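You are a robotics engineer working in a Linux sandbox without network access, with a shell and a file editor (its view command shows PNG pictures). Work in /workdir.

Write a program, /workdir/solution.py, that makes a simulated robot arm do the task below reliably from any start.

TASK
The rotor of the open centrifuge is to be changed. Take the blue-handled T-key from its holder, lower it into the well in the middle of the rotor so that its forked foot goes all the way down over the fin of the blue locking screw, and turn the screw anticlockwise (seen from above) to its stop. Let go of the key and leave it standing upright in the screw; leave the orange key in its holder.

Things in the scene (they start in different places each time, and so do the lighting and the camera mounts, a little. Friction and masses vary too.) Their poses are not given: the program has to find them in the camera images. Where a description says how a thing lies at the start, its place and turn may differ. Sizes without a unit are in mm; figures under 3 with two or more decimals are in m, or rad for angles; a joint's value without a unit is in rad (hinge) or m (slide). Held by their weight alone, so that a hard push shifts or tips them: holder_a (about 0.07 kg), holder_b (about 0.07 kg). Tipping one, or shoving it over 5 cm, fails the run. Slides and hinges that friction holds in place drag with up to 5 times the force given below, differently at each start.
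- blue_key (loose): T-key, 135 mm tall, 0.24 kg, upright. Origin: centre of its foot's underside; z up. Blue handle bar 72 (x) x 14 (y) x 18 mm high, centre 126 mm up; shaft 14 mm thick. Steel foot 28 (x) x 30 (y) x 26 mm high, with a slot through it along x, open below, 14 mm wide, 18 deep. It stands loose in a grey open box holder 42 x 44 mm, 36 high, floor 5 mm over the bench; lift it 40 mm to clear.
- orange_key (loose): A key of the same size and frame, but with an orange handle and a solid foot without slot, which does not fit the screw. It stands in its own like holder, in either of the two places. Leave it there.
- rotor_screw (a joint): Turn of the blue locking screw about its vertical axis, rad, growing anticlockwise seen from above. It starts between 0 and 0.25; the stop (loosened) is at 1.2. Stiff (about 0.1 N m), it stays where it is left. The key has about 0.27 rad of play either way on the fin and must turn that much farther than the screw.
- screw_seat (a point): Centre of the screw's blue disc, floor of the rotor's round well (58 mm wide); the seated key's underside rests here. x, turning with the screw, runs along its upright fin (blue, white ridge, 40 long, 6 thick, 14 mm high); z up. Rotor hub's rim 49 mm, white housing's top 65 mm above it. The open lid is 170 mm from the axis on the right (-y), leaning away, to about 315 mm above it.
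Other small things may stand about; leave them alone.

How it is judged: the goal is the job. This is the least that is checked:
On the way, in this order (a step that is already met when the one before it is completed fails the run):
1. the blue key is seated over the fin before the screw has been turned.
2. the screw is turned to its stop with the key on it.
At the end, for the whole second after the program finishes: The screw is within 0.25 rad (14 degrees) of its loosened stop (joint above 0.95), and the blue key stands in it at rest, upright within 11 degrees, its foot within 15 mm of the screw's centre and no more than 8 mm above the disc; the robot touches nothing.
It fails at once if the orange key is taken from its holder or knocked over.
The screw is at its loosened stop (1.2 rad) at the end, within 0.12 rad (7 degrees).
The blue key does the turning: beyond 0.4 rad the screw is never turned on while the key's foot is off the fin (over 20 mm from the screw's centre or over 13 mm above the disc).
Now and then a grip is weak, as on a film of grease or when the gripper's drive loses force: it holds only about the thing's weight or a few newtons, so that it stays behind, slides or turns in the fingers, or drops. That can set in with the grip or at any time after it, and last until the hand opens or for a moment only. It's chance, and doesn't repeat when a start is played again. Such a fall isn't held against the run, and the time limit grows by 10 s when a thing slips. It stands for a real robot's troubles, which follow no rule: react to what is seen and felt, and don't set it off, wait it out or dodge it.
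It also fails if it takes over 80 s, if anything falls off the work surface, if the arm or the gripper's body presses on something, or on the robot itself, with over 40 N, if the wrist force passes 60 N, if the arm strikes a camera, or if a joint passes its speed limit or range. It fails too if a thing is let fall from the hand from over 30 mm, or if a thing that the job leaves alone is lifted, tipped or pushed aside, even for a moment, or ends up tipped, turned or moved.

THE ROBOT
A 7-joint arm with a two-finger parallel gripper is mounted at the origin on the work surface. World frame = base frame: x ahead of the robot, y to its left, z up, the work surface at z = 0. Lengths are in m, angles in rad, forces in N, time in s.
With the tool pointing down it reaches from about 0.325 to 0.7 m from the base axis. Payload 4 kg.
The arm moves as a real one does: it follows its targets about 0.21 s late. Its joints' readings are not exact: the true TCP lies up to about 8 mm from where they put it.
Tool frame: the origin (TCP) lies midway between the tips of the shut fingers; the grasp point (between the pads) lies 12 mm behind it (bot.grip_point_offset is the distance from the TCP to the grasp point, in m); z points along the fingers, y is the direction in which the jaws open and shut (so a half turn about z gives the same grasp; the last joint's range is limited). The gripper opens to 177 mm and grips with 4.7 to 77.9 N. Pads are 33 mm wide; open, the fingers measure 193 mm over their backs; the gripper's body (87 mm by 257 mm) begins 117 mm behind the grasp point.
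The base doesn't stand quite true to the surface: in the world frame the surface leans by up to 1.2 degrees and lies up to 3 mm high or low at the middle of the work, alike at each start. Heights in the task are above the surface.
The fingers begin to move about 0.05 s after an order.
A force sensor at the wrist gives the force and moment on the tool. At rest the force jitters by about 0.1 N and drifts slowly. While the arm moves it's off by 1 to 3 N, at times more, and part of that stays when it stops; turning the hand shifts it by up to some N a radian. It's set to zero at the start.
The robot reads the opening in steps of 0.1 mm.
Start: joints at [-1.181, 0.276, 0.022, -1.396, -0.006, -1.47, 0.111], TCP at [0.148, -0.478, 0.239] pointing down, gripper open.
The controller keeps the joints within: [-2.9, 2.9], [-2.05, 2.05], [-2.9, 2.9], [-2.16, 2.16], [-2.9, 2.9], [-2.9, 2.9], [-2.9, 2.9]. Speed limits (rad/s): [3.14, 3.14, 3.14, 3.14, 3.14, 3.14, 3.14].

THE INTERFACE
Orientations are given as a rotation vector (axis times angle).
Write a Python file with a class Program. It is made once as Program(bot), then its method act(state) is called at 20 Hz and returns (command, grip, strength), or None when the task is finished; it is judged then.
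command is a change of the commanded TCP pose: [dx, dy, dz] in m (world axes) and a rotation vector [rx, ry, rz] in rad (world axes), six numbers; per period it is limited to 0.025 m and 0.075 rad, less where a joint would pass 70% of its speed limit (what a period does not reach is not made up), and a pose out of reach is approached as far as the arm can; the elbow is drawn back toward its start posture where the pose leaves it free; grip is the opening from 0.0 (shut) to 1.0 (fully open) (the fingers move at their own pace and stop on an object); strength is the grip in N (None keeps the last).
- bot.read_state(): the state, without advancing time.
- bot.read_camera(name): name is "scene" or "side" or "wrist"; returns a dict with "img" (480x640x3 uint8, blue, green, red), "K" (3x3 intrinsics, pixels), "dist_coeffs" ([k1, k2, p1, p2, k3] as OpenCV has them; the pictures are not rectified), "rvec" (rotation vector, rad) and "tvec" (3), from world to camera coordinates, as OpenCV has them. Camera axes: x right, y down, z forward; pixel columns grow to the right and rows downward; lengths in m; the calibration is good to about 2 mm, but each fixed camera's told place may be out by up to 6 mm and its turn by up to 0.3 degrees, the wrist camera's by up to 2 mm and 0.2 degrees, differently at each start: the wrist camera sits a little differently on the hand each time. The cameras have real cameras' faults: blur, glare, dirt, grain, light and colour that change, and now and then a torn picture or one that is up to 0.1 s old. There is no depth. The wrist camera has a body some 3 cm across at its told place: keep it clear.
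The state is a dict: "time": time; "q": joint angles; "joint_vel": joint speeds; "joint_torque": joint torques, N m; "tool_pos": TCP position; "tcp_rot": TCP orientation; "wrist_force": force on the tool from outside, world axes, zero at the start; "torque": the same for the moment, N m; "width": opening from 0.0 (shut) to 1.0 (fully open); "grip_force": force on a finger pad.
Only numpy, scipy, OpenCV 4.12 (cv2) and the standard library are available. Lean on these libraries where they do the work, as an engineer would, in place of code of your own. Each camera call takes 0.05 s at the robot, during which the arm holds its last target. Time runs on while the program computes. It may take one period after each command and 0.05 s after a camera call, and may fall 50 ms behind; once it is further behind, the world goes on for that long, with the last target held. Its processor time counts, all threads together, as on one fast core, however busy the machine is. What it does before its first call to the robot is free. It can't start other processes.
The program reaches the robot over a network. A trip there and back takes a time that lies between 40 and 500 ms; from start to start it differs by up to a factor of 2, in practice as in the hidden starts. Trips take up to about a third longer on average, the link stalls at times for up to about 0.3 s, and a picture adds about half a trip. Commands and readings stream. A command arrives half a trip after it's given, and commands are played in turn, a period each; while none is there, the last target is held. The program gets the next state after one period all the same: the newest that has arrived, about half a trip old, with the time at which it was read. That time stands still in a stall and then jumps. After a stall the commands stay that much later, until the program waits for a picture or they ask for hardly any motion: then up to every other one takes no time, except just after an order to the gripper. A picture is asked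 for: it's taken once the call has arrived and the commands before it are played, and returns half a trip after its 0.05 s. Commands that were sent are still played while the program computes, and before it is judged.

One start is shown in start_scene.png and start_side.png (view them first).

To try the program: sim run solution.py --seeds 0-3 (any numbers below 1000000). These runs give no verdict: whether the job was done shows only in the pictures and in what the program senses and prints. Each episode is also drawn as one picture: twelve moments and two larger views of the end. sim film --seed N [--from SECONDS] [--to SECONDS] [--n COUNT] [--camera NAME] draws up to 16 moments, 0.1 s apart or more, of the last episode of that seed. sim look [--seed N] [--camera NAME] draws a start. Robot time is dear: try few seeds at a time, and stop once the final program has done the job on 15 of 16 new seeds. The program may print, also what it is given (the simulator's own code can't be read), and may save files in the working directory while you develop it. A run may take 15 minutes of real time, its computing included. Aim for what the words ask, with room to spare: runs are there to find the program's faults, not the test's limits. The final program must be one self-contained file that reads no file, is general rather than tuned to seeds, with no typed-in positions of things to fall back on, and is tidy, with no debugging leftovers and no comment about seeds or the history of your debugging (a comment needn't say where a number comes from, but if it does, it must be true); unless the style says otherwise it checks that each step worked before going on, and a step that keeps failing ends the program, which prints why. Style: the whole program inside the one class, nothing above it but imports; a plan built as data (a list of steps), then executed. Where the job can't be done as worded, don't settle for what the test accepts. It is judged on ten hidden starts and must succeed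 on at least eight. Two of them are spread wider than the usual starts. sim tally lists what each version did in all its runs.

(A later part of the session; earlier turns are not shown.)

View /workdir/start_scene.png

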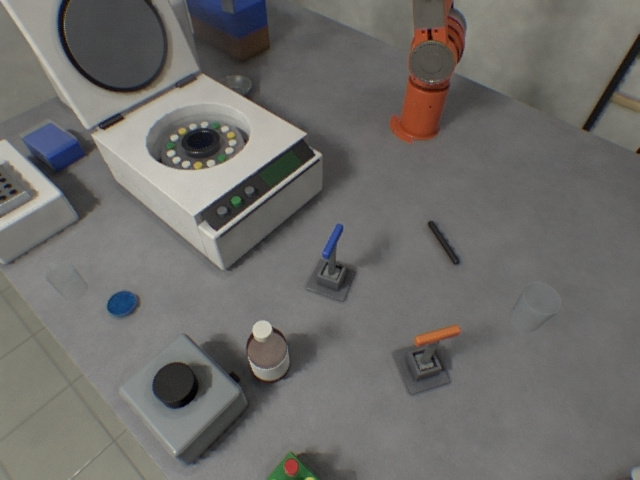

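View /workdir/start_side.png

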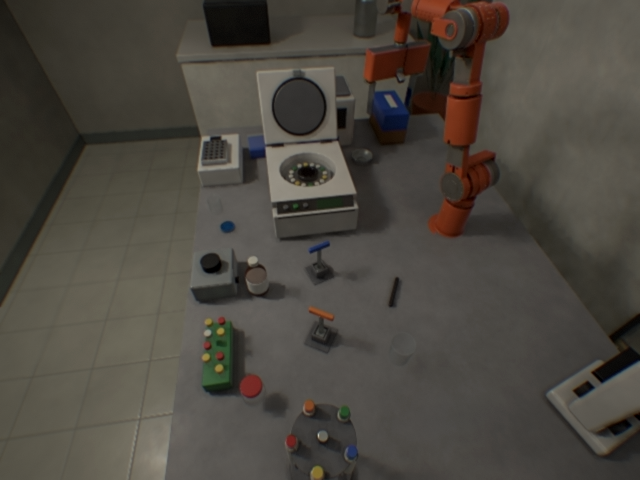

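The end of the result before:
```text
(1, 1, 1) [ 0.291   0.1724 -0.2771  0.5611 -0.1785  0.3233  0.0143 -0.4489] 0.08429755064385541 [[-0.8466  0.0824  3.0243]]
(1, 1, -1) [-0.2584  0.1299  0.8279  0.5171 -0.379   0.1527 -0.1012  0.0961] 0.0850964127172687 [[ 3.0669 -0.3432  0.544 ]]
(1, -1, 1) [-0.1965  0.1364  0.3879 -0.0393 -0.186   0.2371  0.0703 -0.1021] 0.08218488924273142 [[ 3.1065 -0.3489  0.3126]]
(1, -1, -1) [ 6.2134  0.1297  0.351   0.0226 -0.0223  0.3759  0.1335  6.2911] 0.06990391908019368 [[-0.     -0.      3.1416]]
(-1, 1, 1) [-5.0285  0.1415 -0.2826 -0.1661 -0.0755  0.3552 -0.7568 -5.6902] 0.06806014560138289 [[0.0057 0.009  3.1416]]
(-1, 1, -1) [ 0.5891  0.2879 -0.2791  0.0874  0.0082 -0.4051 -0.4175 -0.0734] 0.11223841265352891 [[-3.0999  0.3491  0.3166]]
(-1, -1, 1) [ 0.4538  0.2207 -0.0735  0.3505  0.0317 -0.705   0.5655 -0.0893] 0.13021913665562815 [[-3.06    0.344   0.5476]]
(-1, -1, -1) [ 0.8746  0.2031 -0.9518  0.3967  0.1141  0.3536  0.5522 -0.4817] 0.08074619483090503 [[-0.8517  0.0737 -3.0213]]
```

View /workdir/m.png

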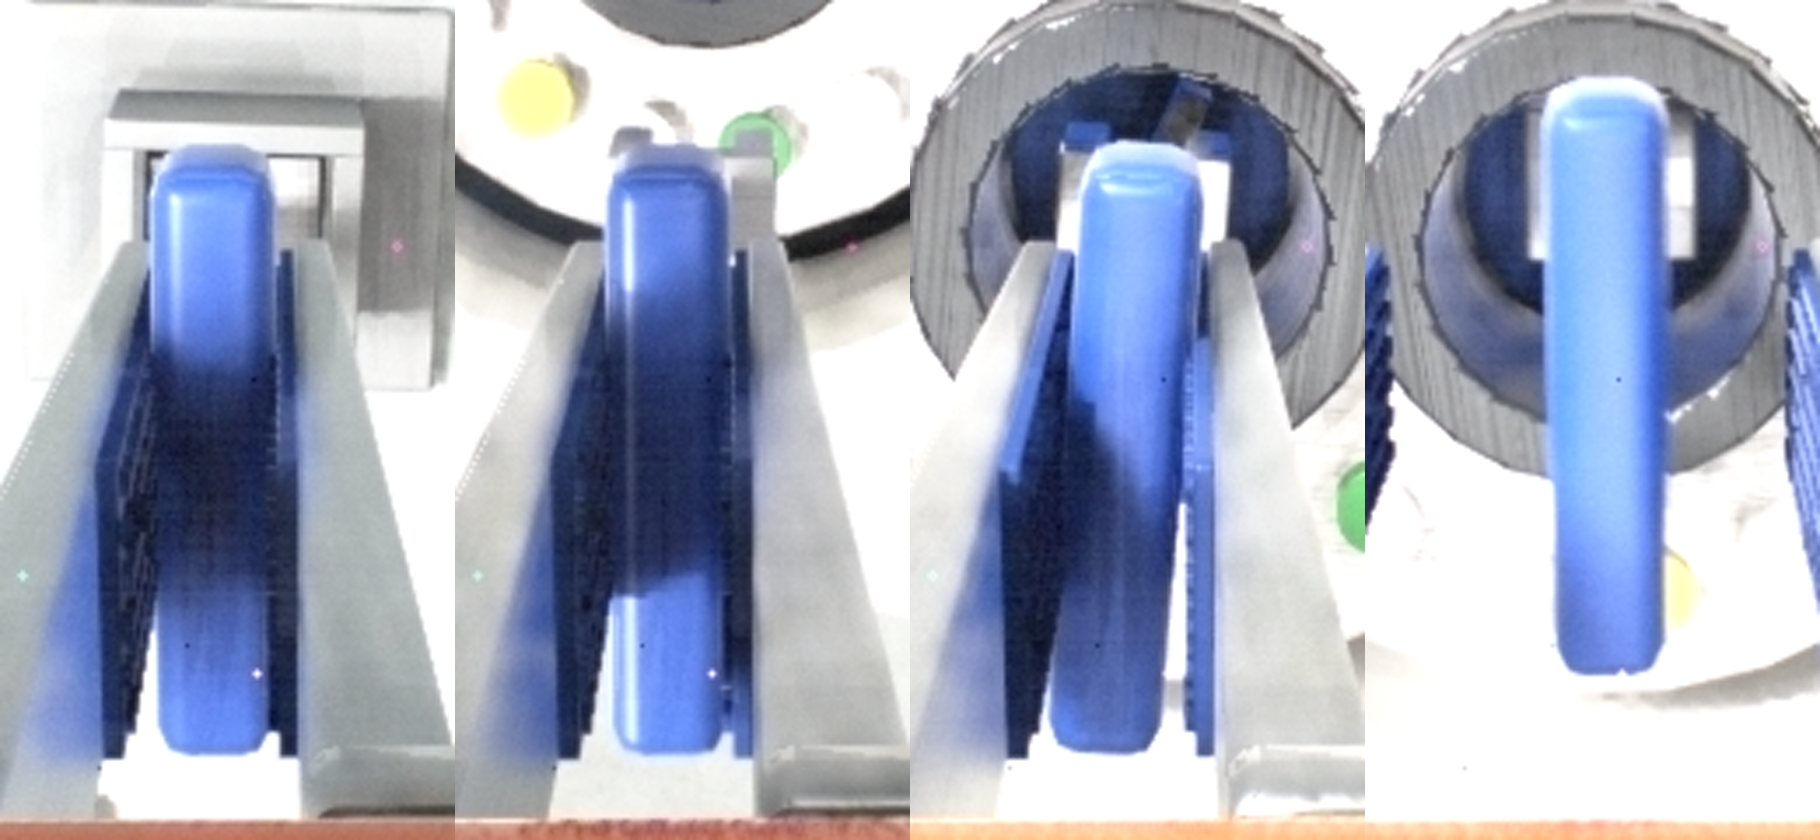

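```bash
cd /workdir; cat > solution.py <<'E'
import itertools
from collections import Counter, namedtuple

import cv2
import numpy as np
from scipy.optimize import least_squares
from scipy.spatial.transform import Rotation


class Program:
    """Loosens the centrifuge's rotor screw with the blue T-key.

    The fixed cameras find the rotor and the key roughly, the wrist camera measures
    them, and the wrist's force and torque tell when the key is seated and when the
    screw is at its stop. Steps and motions are generators that yield one command
    per period. Lengths are in m, angles in rad, forces in N.
    """

    class Failure(Exception):
        """A step's check failed; `resume` may name the step to go on with."""

        def __init__(self, reason, resume=None):
            super().__init__(reason)
            self.resume = resume

    Step = namedtuple("Step", "name action on_failure tries")
    View = namedtuple("View", "img K R t tool_pos tool_rot")
    Pose = namedtuple("Pose", "pos yaw")

    PERIOD = 0.05
    UP = np.array([0.0, 0.0, 1.0])
    HOLD = np.zeros(6)

    # The key and the centrifuge.
    HANDLE_SIZE = np.array([0.072, 0.014, 0.018])
    HANDLE_ROUNDING = 0.003
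    HANDLE_HEIGHT = 0.126
    FIN_LENGTH, FIN_HEIGHT = 0.040, 0.014
    RIM_HEIGHT, HOUSING_HEIGHT, LID_HEIGHT = 0.049, 0.065, 0.315
    HUB_RADIUS = 0.040
    PLAY = 0.27
    SCREW_TRAVEL = (0.95, 1.2)

    # The robot.
    REACH = (0.28, 0.76)
    FULL_OPENING, OPENING = 0.177, 0.055
    STRENGTH = 60.0
    GRIP_DEPTH = 0.034       # of the handle's centre behind the fingertips
    PRESS_LEAD = 0.0035      # how far the target may run ahead of the arm when feeling down

    def __init__(self, bot):
        self.bot = bot
        self.plan = [
            self.Step("survey", self.survey, "survey", 3),
            self.Step("go to rotor", self.go_to_rotor, "go to rotor", 1),
            self.Step("measure screw", self.measure_screw, "measure screw", 3),
            self.Step("measure key", self.measure_key, "find key", 4),
            self.Step("grip", self.grip_key, "find key", 4),
            self.Step("lift", self.lift_key, "find key", 4),
            self.Step("carry", self.carry_key, "find key", 4),
            self.Step("seat", self.seat_key, "find key", 5),
            self.Step("turn", self.turn_screw, "find key", 5),
            self.Step("release", self.release_key, "release", 2),
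            self.Step("inspect", self.inspect, "inspect", 3),
        ]
        self.repairs = [
            self.Step("find key", self.find_key, "find key", 3),
            self.Step("regrip", self.regrip, "find key", 4),
        ]
        self.state = bot.read_state()
        self.target_pos = np.array(self.state["tool_pos"])
        self.target_rot = self.tool_rot()
        self.opening = self.OPENING
        self.seat = None         # Pose of the screw's disc; yaw along the fin
        self.key = None          # Pose of the handle's centre; yaw along the bar
        self.held = None         # the handle's centre in the tool frame
        self.unturned_yaw = None
        self.misses = 0
        self.commands = self.execute()

    def act(self, state):
        self.state = state
        command = next(self.commands, None)
        if command is None:
            return None
        return command, self.opening / self.FULL_OPENING, self.STRENGTH

    def execute(self):
        """Runs the plan. A step returns None to go on, or the name of the next step."""
        steps = {step.name: step for step in self.plan + self.repairs}
        following = {a.name: b.name for a, b in zip(self.plan, self.plan[1:])}
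        failures = Counter()
        name = self.plan[0].name
        while name:
            step = steps[name]
            try:
                name = (yield from step.action()) or following.get(name)
            except self.Failure as failure:
                failures[name] += 1
                print(f"{self.state['time']:.1f} s, {name}: {failure}")
                if failures[name] >= step.tries:
                    print(f"Giving up: step '{name}' keeps failing.")
                    return
                name = failure.resume or step.on_failure
        print("Done: the screw is at its stop and the key stands in it.")

    def require(self, condition, reason, resume=None):
        if not condition:
            raise self.Failure(reason, resume)

    # ---------------------------------------------------------------- steps

    def survey(self):
        yield self.HOLD
        views = [self.picture("scene"), self.picture("side")]
        self.seat = self.Pose(self.spot_hub(views) - self.RIM_HEIGHT * self.UP, 0.0)
        self.key = self.spot_handle(views, self.HANDLE_HEIGHT + np.arange(-0.015, 0.03, 0.005))

    def go_to_rotor(self):
        """Rises and swings over the lid's top edge, close to the base."""
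        height = self.seat.pos[2] + self.LID_HEIGHT + 0.05
        start, goal = self.azimuth(self.target_pos), self.azimuth(self.seat.pos)
        yield from self.move(0.46 * self.heading(start) + height * self.UP, self.down(start), 0.35)
        yield from self.move(0.40 * self.heading(goal) + height * self.UP, self.down(0.0), 0.35)

    def measure_screw(self):
        """Triangulates the fin's ridge from two wrist pictures."""
        ridge = self.seat.pos + self.FIN_HEIGHT * self.UP
        rays, yaws = [], []
        for back, height in ((0.115, 0.185), (0.03, 0.17)):
            yield from self.move(self.seat.pos + [-back, 0, height], self.down(0.0))
            view = yield from self.look()
            seen = self.see_ridge(view, ridge, 0.035)
            rays.append((-view.R.T @ view.t, seen.pos))
            yaws.append(seen.yaw)
        point, gap = self.intersect(rays)
        self.require(gap < 0.003 and abs(point[2] - ridge[2]) < 0.025
                     and abs(self.nearest_yaw(yaws[0], yaws[1]) - yaws[1]) < 0.1,
                     "the two views of the fin disagree")
        self.seat = self.Pose(point - self.FIN_HEIGHT * self.UP, yaws[1])
        self.unturned_yaw = self.seat.yaw

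    def measure_key(self):
        """Fits the handle to two wrist pictures, the second from right above it."""
        yaw = self.nearest_yaw(self.key.yaw, 0.5 * self.azimuth(self.key.pos))
        key, sightings = self.Pose(self.key.pos, yaw), []
        for back, height in ((0.08, 0.10), (0.0, 0.06)):
            yield from self.move(key.pos - back * self.heading(key.yaw) + height * self.UP,
                                 self.down(key.yaw))
            view = yield from self.look()
            sightings.append((view, self.handle_contour(view, key)))
            key = self.fit_handle(sightings, key)
        self.key = key

    def grip_key(self):
        above = self.key.pos - self.GRIP_DEPTH * self.UP
        yield from self.move(above, self.down(self.key.yaw), 0.15)
        yield from self.settle()
        yield from self.close_hand()
        self.held = np.array([0.0, 0.0, -self.GRIP_DEPTH])
        self.held = self.see_held((yield from self.look(2)))

    def lift_key(self):
        """Draws the key out of its holder, and stands it back there if it has slipped."""
        start, before = self.target_pos, self.held
        yield from self.move(start + 0.05 * self.UP, speed=0.1)
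        view = yield from self.look()
        self.require_grip()
        self.held = self.see_held(view)
        slide = self.held - before
        if np.linalg.norm(slide) > 0.005:
            yield from self.move(start + (slide[2] + 0.008) * self.UP, speed=0.06)
            yield from self.feel_down(0.02)
            raise self.Failure(f"the key slid {1000 * np.linalg.norm(slide):.0f} mm in the fingers")

    def carry_key(self):
        """Brings the key beside the well and measures fin and key in one picture."""
        height = self.seat.pos[2] + self.HOUSING_HEIGHT + 0.045 + self.foot_offset()[2]
        hover = self.seat.pos - 0.05 * self.heading(self.seat.yaw)
        yield from self.move([*self.target_pos[:2], height], speed=0.15)
        self.require_grip()
        yield from self.move([*hover[:2], height], self.down(self.seat.yaw), 0.22)
        for attempts_left in (2, 1, 0):
            view = yield from self.look()
            self.require_grip()
            try:
                self.held = self.see_held(view)
                ridge = self.see_ridge(view, self.seat.pos + self.FIN_HEIGHT * self.UP, 0.01)
                break
            except self.Failure:
                if not attempts_left:
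                    raise
        self.seat = self.Pose(ridge.pos - self.FIN_HEIGHT * self.UP,
                              self.nearest_yaw(ridge.yaw, self.seat.yaw))
        rot = self.down(self.seat.yaw)
        over = self.seat.pos - rot.apply(self.foot_offset())
        yield from self.move([*over[:2], self.target_pos[2]], rot, 0.12)

    def seat_key(self):
        """Lowers the fork over the fin until the foot is felt on the disc."""
        rot = self.down(self.seat.yaw)
        shift = (0.0, 0.003, -0.003, 0.006, -0.006)[self.misses % 5]
        seated = self.seat.pos - rot.apply(self.foot_offset() + [0, shift, 0])
        yield from self.move(seated + (self.FIN_HEIGHT + 0.008) * self.UP, rot, 0.1)
        yield from self.settle()
        self.require_grip()
        contact = yield from self.feel_down(self.FIN_HEIGHT + 0.022)
        self.require(contact is not None, "the key's foot was not felt to touch down", "regrip")
        if contact - seated[2] > 0.6 * self.FIN_HEIGHT:
            self.misses += 1
            yield from self.move(self.target_pos + 0.008 * self.UP, speed=0.05)
            raise self.Failure(f"the foot stopped {1000 * (contact - seated[2]):.0f} mm high", "seat")

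    def turn_screw(self):
        """Turns anticlockwise until the torque shows the stop."""
        earliest, latest = (self.unturned_yaw + self.PLAY + travel for travel in self.SCREW_TRAVEL)
        yield from self.settle()
        torque_zero, width = self.state["torque"][2], self.gap()
        force_zero = np.array(self.state["wrist_force"])
        drag, stop_seen = [], 0
        while stop_seen < 2:
            yaw = self.yaw_of(self.tool_rot())
            torque = torque_zero - self.state["torque"][2]
            if self.unturned_yaw + self.PLAY + 0.15 < yaw < earliest - 0.15:
                drag.append(torque)
            limit = (np.median(drag) if drag else 0.55) + 0.4
            stop_seen = stop_seen + 1 if torque > limit else 0
            self.require_grip()
            if self.gap() > width + 0.003:
                yield from self.move(self.target_pos, self.down(yaw - 0.25))
                raise self.Failure("the key turned in the fingers", "regrip")
            self.require(np.linalg.norm(self.state["wrist_force"] - force_zero) < 30,
                         "the key binds in the well", "regrip")
            self.require(yaw < latest + 0.3, "no stop was felt")
            target_yaw = self.yaw_of(self.target_rot)
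            rate, lead = (0.5, 0.4) if target_yaw < earliest - 0.05 else (0.17, 0.1)
            yield self.step(turn=np.clip(yaw + lead - target_yaw, 0, rate * self.PERIOD) * self.UP)
        yield from self.move(self.target_pos, self.down(yaw - 0.2))
        self.require(yaw > earliest - 0.08, "the screw jammed before its stop", "regrip")

    def release_key(self):
        yield from self.settle()
        yield from self.open_hand()
        yield from self.move(self.target_pos + 0.13 * self.UP, speed=0.2)

    def inspect(self):
        """Checks in the fixed cameras that the handle stands right above the screw."""
        yield from self.settle()
        upright = self.seat.pos + self.HANDLE_HEIGHT * self.UP
        views = [self.picture("scene"), self.picture("side")]
        self.key = self.spot_handle(views, upright[2] + np.arange(-0.03, 0.035, 0.005))
        self.require(np.linalg.norm(self.key.pos - upright) < 0.02,
                     "the key is not seen upright in the screw")

    def find_key(self):
        """Lets go, backs off and looks where the key has got to."""
        yield from self.open_hand()
        yield from self.move([*self.target_pos[:2], self.seat.pos[2] + 0.25])
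        yield from self.settle()
        views = [self.picture("scene"), self.picture("side")]
        self.key = self.spot_handle(views, np.arange(0.0, 0.3, 0.008))
        self.require(self.key.pos[2] > self.HANDLE_HEIGHT - 0.02, "the key has fallen over")
        return "measure key"

    def regrip(self):
        """Takes a fresh grip on the key where it stands in the screw."""
        yield from self.settle()
        yield from self.open_hand()
        grip = self.seat.pos[2] + self.HANDLE_HEIGHT - self.GRIP_DEPTH
        yield from self.move([*self.target_pos[:2], grip], speed=0.08)
        yield from self.settle()
        yield from self.close_hand()
        return "turn"

    # --------------------------------------------------------------- motion

    @staticmethod
    def down(yaw):
        """The tool pointing down with its x axis at `yaw`."""
        return Rotation.from_euler("xz", [np.pi, yaw])

    @staticmethod
    def heading(yaw):
        return np.array([np.cos(yaw), np.sin(yaw), 0.0])

    @staticmethod
    def azimuth(vector):
        return np.arctan2(vector[1], vector[0])

    @staticmethod
    def nearest_yaw(yaw, reference):
        """Of the directions of a bar, half turns apart, the one nearest `reference`."""
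        return reference + (yaw - reference + np.pi / 2) % np.pi - np.pi / 2

    def yaw_of(self, rot):
        return self.azimuth(rot.apply([1, 0, 0]))

    def tool_rot(self):
        return Rotation.from_rotvec(np.array(self.state["tcp_rot"]))

    def gap(self):
        return self.state["width"] * self.FULL_OPENING

    def foot_offset(self):
        return self.held + [0, 0, self.HANDLE_HEIGHT]

    def step(self, shift=(0, 0, 0), turn=(0, 0, 0)):
        """One period's command, booked on the commanded pose."""
        self.target_pos = self.target_pos + shift
        self.target_rot = Rotation.from_rotvec(turn) * self.target_rot
        return np.r_[shift, turn]

    def move(self, pos, rot=None, speed=0.3):
        """A straight move that starts and ends smoothly; `speed` is its mean."""
        shift = np.asarray(pos) - self.target_pos
        turn = np.zeros(3) if rot is None else (rot * self.target_rot.inv()).as_rotvec()
        duration = max(np.linalg.norm(shift) / speed, np.linalg.norm(turn) / 0.8) + 0.25
        phase = np.linspace(0, 1, int(duration / self.PERIOD) + 1)
        for share in np.diff(3 * phase ** 2 - 2 * phase ** 3):
            yield self.step(share * shift, share * turn)

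    def wait_for(self, condition, timeout):
        """Holds still until `condition()`; returns whether it came in time."""
        for _ in range(int(timeout / self.PERIOD)):
            if condition():
                return True
            yield self.HOLD
        return False

    def pause(self, periods):
        for _ in range(periods):
            yield self.HOLD

    def is_still(self):
        return np.max(np.abs(self.state["joint_vel"])) < 0.015

    def settle(self):
        """Waits until the readings, which come late, show the arm at rest at its target."""
        yield from self.pause(5)
        yield from self.wait_for(
            lambda: self.is_still()
            and np.linalg.norm(self.state["tool_pos"] - self.target_pos) < 0.004
            and (self.tool_rot() * self.target_rot.inv()).magnitude() < 0.02, 1.3)

    def look(self, periods=10):
        """A wrist picture at rest. The booked target is drawn toward the arm's reading."""
        yield from self.pause(periods)
        view = self.picture("wrist")
        if self.is_still():
            error = view.tool_pos - self.target_pos
            self.target_pos = self.target_pos + error * (1.0 if np.linalg.norm(error) > 0.0025 else 0.5)
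            self.target_rot = view.tool_rot
        return view

    def feel_down(self, distance):
        """Lowers until contact and eases off again; returns the TCP's height at contact.

        The target is kept only a little ahead of the arm's reading, which bounds the
        force however late the readings come.
        """
        forces = []
        for _ in range(4):
            forces.append(self.state["wrist_force"][2])
            yield self.HOLD
        zero, lowest, felt = np.median(forces), self.target_pos[2] - distance, 0
        for _ in range(int(9 / self.PERIOD)):
            height = self.state["tool_pos"][2]
            felt = felt + 1 if self.state["wrist_force"][2] - zero > 6 else 0
            if felt >= 2:
                yield from self.move([*self.target_pos[:2], height + 0.0015], speed=0.03)
                return height
            if height < lowest:
                break
            room = self.target_pos[2] - (height - self.PRESS_LEAD)
            yield self.step(-np.clip(room, 0, 0.015 * self.PERIOD) * self.UP)
        return None

    def open_hand(self):
        self.opening = self.OPENING
        opened = yield from self.wait_for(lambda: self.gap() > self.OPENING - 0.008, 2.5)
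        self.require(opened, "the hand does not open")

    def close_hand(self):
        self.opening = 0.0
        yield from self.wait_for(lambda: self.gap() < self.HANDLE_SIZE[1] + 0.002, 2.0)
        yield from self.pause(4)
        self.require(abs(self.gap() - self.HANDLE_SIZE[1]) < 0.003, "the fingers missed the handle")
        self.require(self.state["grip_force"] > 0.5 * self.STRENGTH, "the grip is weak")

    def require_grip(self):
        self.require(self.gap() > self.HANDLE_SIZE[1] - 0.004, "the key is no longer in the hand",
                     "find key")

    # --------------------------------------------------------------- vision

    def picture(self, camera):
        shot = self.bot.read_camera(camera)
        self.state = self.bot.read_state()
        K = np.array(shot["K"], float)
        img = cv2.undistort(cv2.medianBlur(shot["img"], 3), K, np.array(shot["dist_coeffs"], float))
        return self.View(img.astype(np.float32), K,
                         Rotation.from_rotvec(np.ravel(shot["rvec"])).as_matrix(),
                         np.ravel(shot["tvec"]), np.array(self.state["tool_pos"]), self.tool_rot())

    @staticmethod
    def project(view, points):
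        pixels = (points @ view.R.T + view.t) @ view.K.T
        return pixels[..., :2] / pixels[..., 2:]

    @staticmethod
    def top_view(view, image, corner, cell, shape):
        """`image` resampled on a level grid from `corner`: columns along x, rows along y."""
        grid = np.c_[view.R[:, :2] * cell, view.R @ corner + view.t]
        return cv2.warpPerspective(image, view.K @ grid, shape[::-1],
                                   flags=cv2.INTER_LINEAR | cv2.WARP_INVERSE_MAP)

    @staticmethod
    def intersect(rays):
        """The point nearest to lines given by two points each, and its distance from them."""
        normals = [np.eye(3) - np.outer(b - a, b - a) / np.sum((b - a) ** 2) for a, b in rays]
        point = np.linalg.solve(sum(normals), sum(n @ a for n, (a, _) in zip(normals, rays)))
        return point, max(np.linalg.norm(n @ (point - a)) for n, (a, _) in zip(normals, rays))

    @staticmethod
    def blob_pose(weights):
        """Centre (column, row), direction and length of a bar-shaped blob."""
        m = cv2.moments(weights.astype(np.float32))
        spread = np.array([[m["mu20"], m["mu11"]], [m["mu11"], m["mu02"]]]) / m["m00"]
        variances, axes = np.linalg.eigh(spread)
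        return (np.array([m["m10"], m["m01"]]) / m["m00"], np.arctan(axes[1, 1] / (axes[0, 1] or 1e-9)),
                np.sqrt(12 * variances[1]))

    @staticmethod
    def blueness(img):
        """How much bluer each pixel is than the mostly grey picture, whatever the exposure."""
        blue, red = img[..., 0], img[..., 2]
        chroma = np.log((blue + 15) / (red + 15))
        return chroma - np.median(chroma[:380:4, ::4])

    def sweep(self, views, images, heights, respond):
        """Searches the arm's reach for the place where both fixed cameras respond most.

        Returns the place, its score, the two top views at its height and its cell in them.
        """
        cell, outer = 0.004, self.REACH[1]
        xs, ys = np.arange(0.15, outer, cell), np.arange(-outer, outer, cell)
        radius = np.hypot(*np.meshgrid(xs, ys))
        reachable = (radius > self.REACH[0]) & (radius < outer)
        best = None
        for height in heights:
            corner = np.array([xs[0], ys[0], height])
            tops = [self.top_view(view, image, corner, cell, radius.shape)
                    for view, image in zip(views, images)]
            first, second = (np.maximum(respond(top, cell), 0) for top in tops)
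            _, score, _, peak = cv2.minMaxLoc(np.sqrt(first * second) * reachable)
            if best is None or score > best[1]:
                best = corner + cell * np.array([*peak, 0]), score, tops, peak
        return best

    def spot_hub(self, views):
        """The centre of the hub's rim: a dark disc amid the bright rotor and housing."""
        def respond(top, cell):
            span = np.arange(-33, 34) * cell
            radius = np.hypot(*np.meshgrid(span, span))
            pattern = np.interp(radius, self.HUB_RADIUS + np.array([-0.008, 0.008, 0.06, 0.08]),
                                [-1.0, 0.3, 0.3, 0.6]).astype(np.float32)
            return cv2.matchTemplate(cv2.copyMakeBorder(top, 33, 33, 33, 33, cv2.BORDER_REPLICATE),
                                     pattern, cv2.TM_CCOEFF_NORMED)

        images = [np.sqrt(view.img.mean(axis=2)) for view in views]
        place, score, _, _ = self.sweep(views, images, np.arange(0.10, 0.175, 0.008), respond)
        self.require(score > 0.3, "the rotor is not seen")
        return place

    def spot_handle(self, views, heights):
        """The rough pose of the blue handle: a narrow blue thing in both fixed cameras."""
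        images = []
        for view in views:
            blue = cv2.GaussianBlur(self.blueness(view.img), (0, 0), 1.0)
            size = int(view.K[0, 0] * 0.045) | 1
            narrow = cv2.morphologyEx(blue, cv2.MORPH_TOPHAT, np.ones((size, size), np.uint8))
            narrow = np.minimum(narrow, np.clip(blue, 0, 0.6))
            for back in (0.015, 0.055):     # the finger pads are blue too
                pads = view.tool_pos - view.tool_rot.apply([0, 0, back])
                radius = 0.05 * view.K[0, 0] / (view.R @ pads + view.t)[2]
                cv2.circle(narrow, self.project(view, pads).astype(int).tolist(), int(radius), 0, -1)
            images.append(narrow)
        place, score, tops, peak = self.sweep(
            views, images, heights, lambda top, cell: cv2.GaussianBlur(top, (0, 0), 0.012 / cell))
        self.require(score > 0.07, "the blue handle is not seen")
        patch = cv2.getRectSubPix(tops[0] + tops[1], (29, 29), peak)
        centre, yaw, _ = self.blob_pose(np.maximum(patch - 0.4 * patch.max(), 0))
        return self.Pose(place + 0.004 * np.array([*(centre - 14), 0]), yaw)

    def see_ridge(self, view, expected, search):
        """The pose of the fin's white ridge, within `search` of `expected` and level with it."""
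        cell = 0.0005
        half = int((search + 0.026) / cell)
        corner = expected - [half * cell, half * cell, 0]
        red = self.top_view(view, view.img[..., 2].copy(), corner, cell, (2 * half + 1,) * 2)
        bright = cv2.morphologyEx(cv2.GaussianBlur(red, (0, 0), 1.0), cv2.MORPH_TOPHAT,
                                  cv2.getStructuringElement(cv2.MORPH_ELLIPSE, (25, 25)))
        x, y = np.meshgrid(*[np.arange(-24, 25) * 2 * cell] * 2)
        coarse, best = red[::2, ::2], (-1.0,)
        for yaw in np.arange(0, np.pi, 0.12):
            along, across = x * np.cos(yaw) + y * np.sin(yaw), y * np.cos(yaw) - x * np.sin(yaw)
            bar = np.clip((0.0035 - abs(across)) / 0.002, 0, 1) * (abs(along) < self.FIN_LENGTH / 2)
            match = cv2.matchTemplate(coarse, bar.astype(np.float32), cv2.TM_CCOEFF_NORMED,
                                      mask=(np.hypot(x, y) < 0.024).astype(np.float32))
            _, score, _, peak = cv2.minMaxLoc(np.nan_to_num(match, posinf=0))
            best = max(best, (score, yaw, 2 * (peak[0] + 24), 2 * (peak[1] + 24)))
        score, yaw, *centre = best
        self.require(score > 0.45, "the fin is not seen")
        columns, rows = np.meshgrid(*[np.arange(2 * half + 1)] * 2)
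        for _ in range(2):
            x, y = (columns - centre[0]) * cell, (rows - centre[1]) * cell
            along, across = x * np.cos(yaw) + y * np.sin(yaw), y * np.cos(yaw) - x * np.sin(yaw)
            level = np.percentile(bright[(abs(along) < 0.017) & (abs(across) < 0.0015)], 30)
            window = (abs(along) < 0.0225) & (abs(across) < 0.005)
            centre, yaw, length = self.blob_pose(np.clip(bright / level - 0.3, 0, 0.4) * window)
        self.require(abs(length * cell / self.FIN_LENGTH - 1) < 0.2, "the fin is not seen whole")
        return self.Pose(corner + cell * np.array([*centre, 0]), yaw)

    def handle_outline(self, view, pos, rot):
        """The outline in `view` of a handle, a box with rounded edges, at this pose."""
        signs = np.array(list(itertools.product((-1, 1), repeat=3)))
        bulges = np.array([d for d in itertools.product((0, 1), repeat=3) if any(d)], float)
        bulges *= self.HANDLE_ROUNDING / np.linalg.norm(bulges, axis=1, keepdims=True)
        points = signs[:, None] * (self.HANDLE_SIZE / 2 - self.HANDLE_ROUNDING + bulges)
        pixels = self.project(view, pos + rot.apply(points.reshape(-1, 3)))
        return cv2.convexHull(pixels.astype(np.float32))

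    @staticmethod
    def outside(outline, pixels):
        """How far each pixel lies outside the outline."""
        return -np.array([cv2.pointPolygonTest(outline, p, True) for p in pixels.tolist()])

    def handle_contour(self, view, expected):
        """Pixels round the blue blob nearest to where the free handle is expected."""
        blue = cv2.GaussianBlur(self.blueness(view.img), (0, 0), 0.8)
        for side in (-1, 1):
            pad = [view.tool_pos + view.tool_rot.apply([x, side * y, z]) for x in (-0.02, 0.02)
                   for y in (self.gap() / 2 - 0.003, self.gap() / 2 + 0.03) for z in (0.003, -0.11)]
            cv2.fillConvexPoly(blue, cv2.convexHull(self.project(view, np.array(pad)).astype(np.int32)), 0)
        centre = self.project(view, expected.pos)
        level = np.percentile(cv2.getRectSubPix(blue, (100, 100), centre.tolist()), 93)
        mask = cv2.morphologyEx((blue > np.clip(0.35 * level, 0.1, 0.3)).astype(np.uint8),
                                cv2.MORPH_OPEN, np.ones((3, 3), np.uint8))
        area = cv2.contourArea(self.handle_outline(view, expected.pos, self.down(expected.yaw)))
        blobs = [c for c in cv2.findContours(mask, cv2.RETR_EXTERNAL, cv2.CHAIN_APPROX_NONE)[0]
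                 if 0.5 * area < cv2.contourArea(cv2.convexHull(c)) < 2 * area]
        self.require(blobs, "the wrist camera does not see the handle")
        blob = max(blobs, key=lambda c: cv2.pointPolygonTest(c, centre.tolist(), True))
        return blob[::3, 0].astype(float)

    def fit_handle(self, sightings, guess):
        """The pose of the upright handle whose outline fits the (view, contour) pairs."""
        def misfit(p):
            rot = self.down(p[3] / 50)
            return np.concatenate([self.outside(self.handle_outline(view, p[:3] / 1000, rot), contour) - p[4]
                                   for view, contour in sightings] + [[2 * p[4]]])

        p = np.r_[1000 * guess.pos, 50 * guess.yaw, 0]
        for loss in ("linear", "cauchy"):
            p = self.solve(misfit, p, loss)
        self.require(np.percentile(abs(misfit(p)), 80) < 2.5
                     and np.linalg.norm(p[:3] / 1000 - guess.pos) < 0.04,
                     "what the wrist camera sees is not an upright handle")
        return self.Pose(p[:3] / 1000, p[3] / 50)

    @staticmethod
    def solve(misfit, start, loss):
        def jacobian(p):
            here = misfit(p)
            return np.transpose([(misfit(p + d) - here) / 0.05 for d in 0.05 * np.eye(len(p))])

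        return least_squares(misfit, start, jacobian, loss=loss, max_nfev=20, xtol=1e-5, ftol=1e-3).x

    def see_held(self, view):
        """The held handle's centre in the tool frame, from its ends that stick out of the pads."""
        blue = cv2.GaussianBlur(self.blueness(view.img), (0, 0), 0.8)

        def pixels(points):
            return self.project(view, view.tool_pos + view.tool_rot.apply(points))

        def profile(points):
            return cv2.remap(blue, pixels(points)[None].astype(np.float32), None, cv2.INTER_LINEAR)[0]

        def run_ends(points, inside):
            """The pixels at both ends of the blue stretch that contains points[inside]."""
            others = np.flatnonzero(profile(points) < threshold)
            before, after = others[others < inside], others[others > inside]
            self.require(len(before) and len(after), "the handle is not seen in the hand")
            return pixels(points[[before[-1], after[0]]])

        span = np.linspace(-1, 1, 401)[:, None]
        top = self.held - [0, 0, 0.006]
        threshold = np.clip(0.35 * np.median(profile(top + span * [0.03, 0, 0])), 0.1, 0.3)
        ends = [run_ends(top + [0, y, 0] + span * [0.07, 0, 0], 200) for y in (-0.002, 0, 0.002)]

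        def misfit(p):
            outline = self.handle_outline(view, view.tool_pos + view.tool_rot.apply(p / 1000), view.tool_rot)
            return self.outside(outline, edges)

        edges = np.concatenate(ends)
        p = self.solve(lambda q: misfit(np.array([q[0], 1000 * self.held[1], q[1]])),
                       1000 * self.held[::2], "soft_l1")
        held = np.array([p[0] / 1000, self.held[1], p[1] / 1000])
        tip = held + [self.HANDLE_SIZE[0] / 2, 0, -0.005]
        sides = [run_ends(tip - [back, 0, 0] + span * [0, 0.014, 0], 200) for back in (0.003, 0.004, 0.005)]
        edges = np.concatenate(ends + sides)
        p = self.solve(misfit, 1000 * held, "soft_l1")
        self.require(np.median(abs(misfit(p))) < 3, "the handle is not seen in the hand")
        return p / 1000
E
cat > dev/off.py <<'E'
import sys,pickle,numpy as np,time,cv2
sys.path.insert(0,'/workdir')
from solution import Program
np.set_printoptions(precision=4,suppress=True,linewidth=200)
class Bot:
    def read_state(s): return s.st
    def read_camera(s,n): return s.c
def mk(st):
    b=Bot(); b.st=st; return Program(b)
def view(P,c,st):
    P.bot.c=c;P.bot.st=st; return P.picture('x')
def T(f,*a):
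    t=time.process_time()
    try: r=f(*a)
    except Program.Failure as e: r=e
    print(f.__name__,'%.2fs'%(time.process_time()-t),repr(r) if not isinstance(r,np.ndarray) or r.size<9 else r.shape); return r
E
cat > dev/t1.py <<'E'
from off import *
cv2.setNumThreads(1)
d=pickle.load(open('d/p0.pkl','rb')); P=mk(d['st'])
V=[view(P,d[n],d['st']) for n in('scene','side')]
hub=T(P.spot_hub,V); key=T(P.spot_handle,V,0.126+np.arange(-0.015,0.03,0.005)); T(P.spot_handle,V,np.arange(0,.3,.008))
S=[s for s in pickle.load(open('d/p1.pkl','rb'))[0] if s[1]=='wrist']
for t,n,c,st in S[1:6]: T(P.see_ridge,view(P,c,st),np.array([.51,-.093,.1]),.035)
sg=[]
for t,n,c,st in S[6:]:
    v=view(P,c,st); sg.append((v,T(P.handle_contour,v,key))); T(P.fit_handle,sg[-1:],key)
T(P.fit_handle,sg,key)
for t,n,c,st in pickle.load(open('d/p2.pkl','rb'))[0]:
    if t in('closed','lifted','hover') and n=='wrist':
        P.held=np.array([0,0,-.034]); T(P.see_held,view(P,c,st))
    if t=='hover': T(P.see_ridge,view(P,c,st),np.array([.515,-.088,.1]),.01)
E
python3 dev/t1.py
```

```text
spot_hub 0.11s array([ 0.51 , -0.1  ,  0.124])
spot_handle 0.04s Pose(pos=array([0.406 , 0.3085, 0.131 ]), yaw=np.float64(0.5026251432573952))
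spot_handle 0.11s Pose(pos=array([0.4047, 0.3076, 0.128 ]), yaw=np.float64(0.49903245713920324))
see_ridge 0.66s Pose(pos=array([ 0.5137, -0.0883,  0.1   ]), yaw=np.float64(-0.03320332792118621))
see_ridge 0.61s Pose(pos=array([ 0.5145, -0.0888,  0.1   ]), yaw=np.float64(-0.03245747125045411))
see_ridge 0.62s Pose(pos=array([ 0.515 , -0.0887,  0.1   ]), yaw=np.float64(-0.03349141744222482))
see_ridge 0.61s Pose(pos=array([ 0.5158, -0.0893,  0.1   ]), yaw=np.float64(-0.03672330611228357))
see_ridge 0.61s Pose(pos=array([ 0.5139, -0.0874,  0.1   ]), yaw=np.float64(-0.03162963240290351))
handle_contour 0.00s (79, 2)
fit_handle 0.02s Pose(pos=array([0.4102, 0.3106, 0.1519]), yaw=np.float64(0.4962064393869333))
handle_contour 0.02s (103, 2)
fit_handle 0.01s Pose(pos=array([0.4071, 0.3116, 0.1321]), yaw=np.float64(0.4924464489409472))
handle_contour 0.02s (170, 2)
fit_handle 0.02s Failure('what the wrist camera sees is not an upright handle')
fit_handle 0.03s Failure('what the wrist camera sees is not an upright handle')
see_held 0.03s array([-0.0029,  0.0007, -0.032 ])
see_held 0.01s array([-0.0032,  0.0011, -0.0309])
see_held 0.01s array([-0.0038, -0.0004, -0.0306])
see_ridge 0.35s Pose(pos=array([ 0.5144, -0.0883,  0.1   ]), yaw=np.float64(-0.03222250097202523))
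```

```bash
cd /workdir; cat > dev/t2.py <<'E'
from off import *
d=pickle.load(open('d/p0.pkl','rb')); P=mk(d['st'])
key=P.Pose(np.array([.406,.3085,.131]),.5)
S=[s for s in pickle.load(open('d/p1.pkl','rb'))[0] if s[1]=='wrist']
O=[];B=[]
for t,n,c,st in S[6:]:
    v=view(P,c,st); k=P.handle_contour(v,key); u=P.project(v,key.pos).astype(int)
    im=cv2.resize(c['img'],None,fx=4,fy=4,interpolation=cv2.INTER_CUBIC); b=cv2.resize(np.clip(P.blueness(v.img)*300+60,0,255).astype(np.uint8),None,fx=4,fy=4)
    for p in k: cv2.circle(im,(p*4+2).astype(int).tolist(),2,(0,0,255),-1)
    sl=np.s_[max(0,4*u[1]-320):max(0,4*u[1]-320)+640,4*u[0]-130:4*u[0]+130]
    O+=[im[sl],cv2.cvtColor(b[sl],8)]
cv2.imwrite('m.png',np.hstack(O))
E
python3 dev/t2.py
```

View /workdir/m.png

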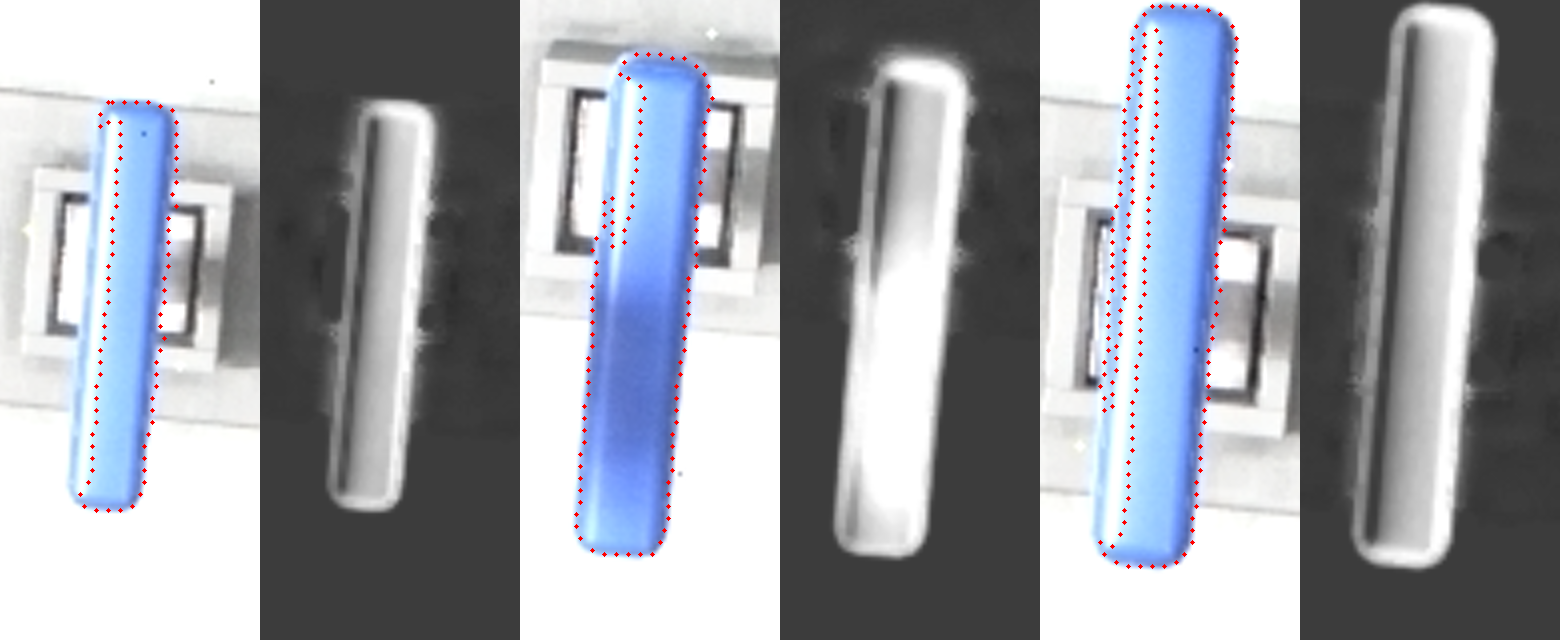

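```bash
cd /workdir; python3 - <<'E'
s=open('solution.py').read()
def rep(a,b,n=1):
    global s
    assert s.count(a)==n,(a,s.count(a)); s=s.replace(a,b)
rep("blue = cv2.GaussianBlur(self.blueness(view.img), (0, 0), 0.8)","blue = self.solid_blue(view)",2)
rep('''    def sweep(self''','''    def solid_blue(self, view):
        """Blueness with the thin gaps that highlights leave closed."""
        return cv2.morphologyEx(cv2.GaussianBlur(self.blueness(view.img), (0, 0), 0.8),
                                cv2.MORPH_CLOSE, np.ones((3, 9), np.uint8))

    def sweep(self''')
rep("np.clip(0.35 * level, 0.1, 0.3)","np.clip(0.25 * level, 0.08, 0.3)")
rep("np.clip(0.35 * np.median(profile(top + span * [0.03, 0, 0])), 0.1, 0.3)","np.clip(0.22 * np.median(profile(top + span * [0.03, 0, 0])), 0.08, 0.3)")
rep('''        return blob[::3, 0].astype(float)
''','''        filled = cv2.fillConvexPoly(np.zeros_like(mask), cv2.convexHull(blob), 1)
        return cv2.findContours(filled, cv2.RETR_EXTERNAL, cv2.CHAIN_APPROX_NONE)[0][0][::3, 0].astype(float)
''')
rep("np.arange(-24, 25) * 2 * cell","np.arange(-21, 22) * 2 * cell")
rep('''cv2.TM_CCOEFF_NORMED,
                                      mask=(np.hypot(x, y) < 0.024).astype(np.float32))
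            _, score, _, peak = cv2.minMaxLoc(np.nan_to_num(match, posinf=0))
            best = max(best, (score, yaw, 2 * (peak[0] + 24), 2 * (peak[1] + 24)))''','''cv2.TM_CCOEFF_NORMED)
            _, score, _, peak = cv2.minMaxLoc(match)
            best = max(best, (score, yaw, 2 * (peak[0] + 21), 2 * (peak[1] + 21)))''')
rep("half = int((search + 0.026) / cell)","half = int((search + 0.023) / cell)")
rep('''        self.bot = bot
''','''        cv2.setNumThreads(1)
        self.bot = bot
''')
open('solution.py','w').write(s)
E
python3 dev/t1.py
cat > dev/tail.py <<'E'


import pickle as _pk, time as _tm
_Base = Program
class Program(_Base):
    def __init__(s, bot):
        np.set_printoptions(precision=4, suppress=True, linewidth=200)
        s._shots=[]; s._log=[]; s._calls=[]; s._step=''
        class B:
            def read_state(_): return bot.read_state()
            def read_camera(_, n):
                c=bot.read_camera(n); s._shots.append((s._step,n,c,bot.read_state())); return c
        for nm in ('spot_hub','spot_handle','see_ridge','fit_handle','see_held','handle_contour'):
            s._wrap(nm)
        super().__init__(B())
        def w(st):
            def f():
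                s._step=st.name; s._marks.append('%s@%.1f'%(st.name,s.state['time'])); return (yield from st.action())
            return st._replace(action=f)
        s._marks=[]
        s.plan=[w(x) for x in s.plan]; s.repairs=[w(x) for x in s.repairs]
    def _wrap(s,nm):
        f=getattr(s,nm)
        def g(*a,**k):
            r=f(*a,**k); s._calls.append((len(s._shots)-1,nm,r))
            if nm!='handle_contour': s._marks.append('\n      %s %s'%(nm,(np.r_[r.pos*1000,r.yaw] if hasattr(r,'yaw') else np.array(r)*1000).round(2)))
            return r
        setattr(s,nm,g)
    def feel_down(s,*a,**k):
        r=yield from super().feel_down(*a,**k)
        if r is not None and s.held is not None: s._marks.append('\n      contact %+.1f'%(1000*(r-s.foot_offset()[2]-s.seat.pos[2])))
        return r
    def _inject(s,st,out): return out
    def act(s,st):
        try: out=super().act(st)
        except Exception:
            import traceback; traceback.print_exc(); print(traceback.format_exc()); out=None
        if out is not None: out=s._inject(st,out)
        s._log.append((s._step,s.state,s.target_pos.copy(),s.yaw_of(s.target_rot)))
        if out is None or (st['time']>77 and not hasattr(s,'_d')):
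            s._d=1
            T=[l for l in s._log if l[0]=='turn']
            if T: s._marks.append('\n      turn: max yaw-fin %.2f, peak tz %.2f'%(max(s.yaw_of(Rotation.from_rotvec(l[1]['tcp_rot'])) for l in T)-s.unturned_yaw, max(T[0][1]['torque'][2]-l[1]['torque'][2] for l in T)))
            name='%d'%(_tm.time()*10%1e7)
            print(' '.join(s._marks),'\n  saved',name)
            _pk.dump((s._shots,s._log,[(a,b,tuple(c) if hasattr(c,'yaw') else c) for a,b,c in s._calls]),open('/workdir/d/r%s.pkl'%name,'wb'))
        return out
E
cat solution.py dev/tail.py > dev/run.py; sim run dev/run.py --seeds 1-3
```

```text
spot_hub 0.07s array([ 0.51 , -0.1  ,  0.124])
spot_handle 0.03s Pose(pos=array([0.406 , 0.3085, 0.131 ]), yaw=np.float64(0.5026251432573952))
spot_handle 0.09s Pose(pos=array([0.4047, 0.3076, 0.128 ]), yaw=np.float64(0.49903245713920324))
see_ridge 0.02s Pose(pos=array([ 0.5137, -0.0883,  0.1   ]), yaw=np.float64(-0.03320332792118618))
see_ridge 0.02s Pose(pos=array([ 0.5145, -0.0888,  0.1   ]), yaw=np.float64(-0.03245747125045425))
see_ridge 0.02s Pose(pos=array([ 0.515 , -0.0887,  0.1   ]), yaw=np.float64(-0.0334914174422207))
see_ridge 0.02s Pose(pos=array([ 0.5158, -0.0893,  0.1   ]), yaw=np.float64(-0.036723306112279336))
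see_ridge 0.02s Pose(pos=array([ 0.5139, -0.0874,  0.1   ]), yaw=np.float64(-0.031629632402899226))
handle_contour 0.01s (78, 2)
fit_handle 0.02s Pose(pos=array([0.4065, 0.3114, 0.1182]), yaw=np.float64(0.50865430614896))
handle_contour 0.01s (94, 2)
fit_handle 0.02s Pose(pos=array([0.4057, 0.311 , 0.1261]), yaw=np.float64(0.5001609532194875))
handle_contour 0.02s (105, 2)
fit_handle 0.02s Pose(pos=array([0.4083, 0.312 , 0.1289]), yaw=np.float64(0.5065403509063834))
fit_handle 0.04s Pose(pos=array([0.4079, 0.3119, 0.1312]), yaw=np.float64(0.5048595181267082))
see_held 0.03s array([-0.0019,  0.0004, -0.0343])
see_held 0.02s array([-0.0019,  0.0011, -0.0337])
see_held 0.02s array([-0.0024, -0.0003, -0.0334])
see_ridge 0.12s Pose(pos=array([ 0.5144, -0.0883,  0.1   ]), yaw=np.float64(-0.0322225009720253))
seed 1: ran (48.81 s, 0.36 s of it while the program computed)
  peaks (forces smoothed over 0.04 s; joint_speed as a share of its limit): {'wrist_N': 19.94, 'joint_speed': 0.36}
  printed:
    8.4 s, measure key: the wrist camera does not see the handle
    45.1 s, inspect: the key is not seen upright in the screw
    46.2 s, inspect: the key is not seen upright in the screw
    47.3 s, inspect: the key is not seen upright in the screw
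    Giving up: step 'inspect' keeps failing.
    survey@0.0 
          spot_hub [ 486. -228.  124.] 
          spot_handle [ 490.23 -218.73  131.      0.48] go to rotor@0.8 measure screw@3.4 
          see_ridge [ 494.33 -209.04   89.      0.31] 
          see_ridge [ 492.43 -208.8    89.      0.3 ] measure key@6.7 find key@8.4 
          spot_handle [396.73 462.7  128.     0.37] measure key@11.3 
          fit_handle [392.07 470.71 122.94   0.37] 
          fit_handle [391.45 470.01 131.89   0.37] grip@16.4 
          see_held [  5.23  -1.08 -40.07] lift@20.1 
          see_held [  4.69  -1.05 -38.6 ] carry@21.8 
          see_held [  3.09  -0.43 -32.93] 
          see_ridge [ 491.63 -209.96   97.65    0.3 ] seat@28.0 
          contact -0.7 turn@35.3 release@41.2 inspect@43.5 
          spot_handle [ 486.56 -228.13  199.65    1.5 ] inspect@45.1 
          spot_handle [ 486.64 -227.87  199.65    1.5 ] inspect@46.2 
          spot_handle [ 486.65 -227.71  199.65    1.5 ] 
          turn: max yaw-fin 1.53, peak tz 1.79 
      saved 2189904
seed 2: ran (41.78 s, 0.16 s of it while the program computed)
  peaks (forces smoothed over 0.04 s; joint_speed as a share of its limit): {'wrist_N': 17.97, 'joint_speed': 0.33}
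  printed:
    38.5 s, inspect: the key is not seen upright in the screw
    39.5 s, inspect: the key is not seen upright in the screw
    40.4 s, inspect: the key is not seen upright in the screw
    Giving up: step 'inspect' keeps failing.
    survey@0.0 
          spot_hub [ 530. -232.  140.] 
          spot_handle [424.35 433.69 131.    -0.06] go to rotor@0.6 measure screw@3.4 
          see_ridge [ 521.21 -249.24  105.     -0.05] 
          see_ridge [ 523.63 -248.91  105.     -0.05] measure key@6.4 
          fit_handle [416.2  433.08 126.57  -0.07] 
          fit_handle [415.97 433.35 133.15  -0.08] grip@11.2 
          see_held [  4.54   0.33 -38.19] lift@14.7 
          see_held [  5.32   0.79 -38.97] carry@16.3 
          see_held [  3.21   0.8  -37.63] 
          see_ridge [ 522.06 -248.91   93.62   -0.06] seat@22.3 
          contact +6.1 turn@28.8 release@34.6 inspect@37.0 
          spot_handle [ 712.7  -279.92  205.62   -0.33] inspect@38.5 
          spot_handle [ 712.39 -279.85  205.62   -0.33] inspect@39.5 
          spot_handle [ 712.93 -280.22  205.62   -0.34] 
          turn: max yaw-fin 1.47, peak tz 1.88 
      saved 2189817
seed 3: ran (38.77 s, 0.21 s of it while the program computed)
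  peaks (forces smoothed over 0.04 s; joint_speed as a share of its limit): {'wrist_N': 17.97, 'joint_speed': 0.3}
  printed:
    Done: the screw is at its stop and the key stands in it.
    survey@0.0 
          spot_hub [ 578. -236.  132.] 
          spot_handle [437.65 217.26 131.    -0.01] go to rotor@0.7 measure screw@3.4 
          see_ridge [ 575.89 -231.09   97.      0.07] 
          see_ridge [ 576.77 -230.75   97.      0.07] measure key@6.7 
          fit_handle [436.13 222.8  123.23  -0.02] 
          fit_handle [435.26 222.69 131.15  -0.03] grip@10.9 
          see_held [  4.17  -0.14 -38.29] lift@14.6 
          see_held [  5.84   0.34 -40.77] carry@16.2 
          see_held [  3.21   1.32 -38.63] 
          see_ridge [ 576.79 -230.63   92.97    0.07] seat@21.2 
          contact +6.5 turn@27.5 release@33.7 inspect@35.8 
          spot_handle [ 576.41 -234.44  209.97    1.38] 
          turn: max yaw-fin 1.58, peak tz 1.88 
      saved 2189759
seed 1 drawn, picture: /workdir/pics/film_6_1.png
seed 2 drawn, picture: /workdir/pics/film_6_2.png
seed 3 drawn, picture: /workdir/pics/film_6_3.png
3 run
```

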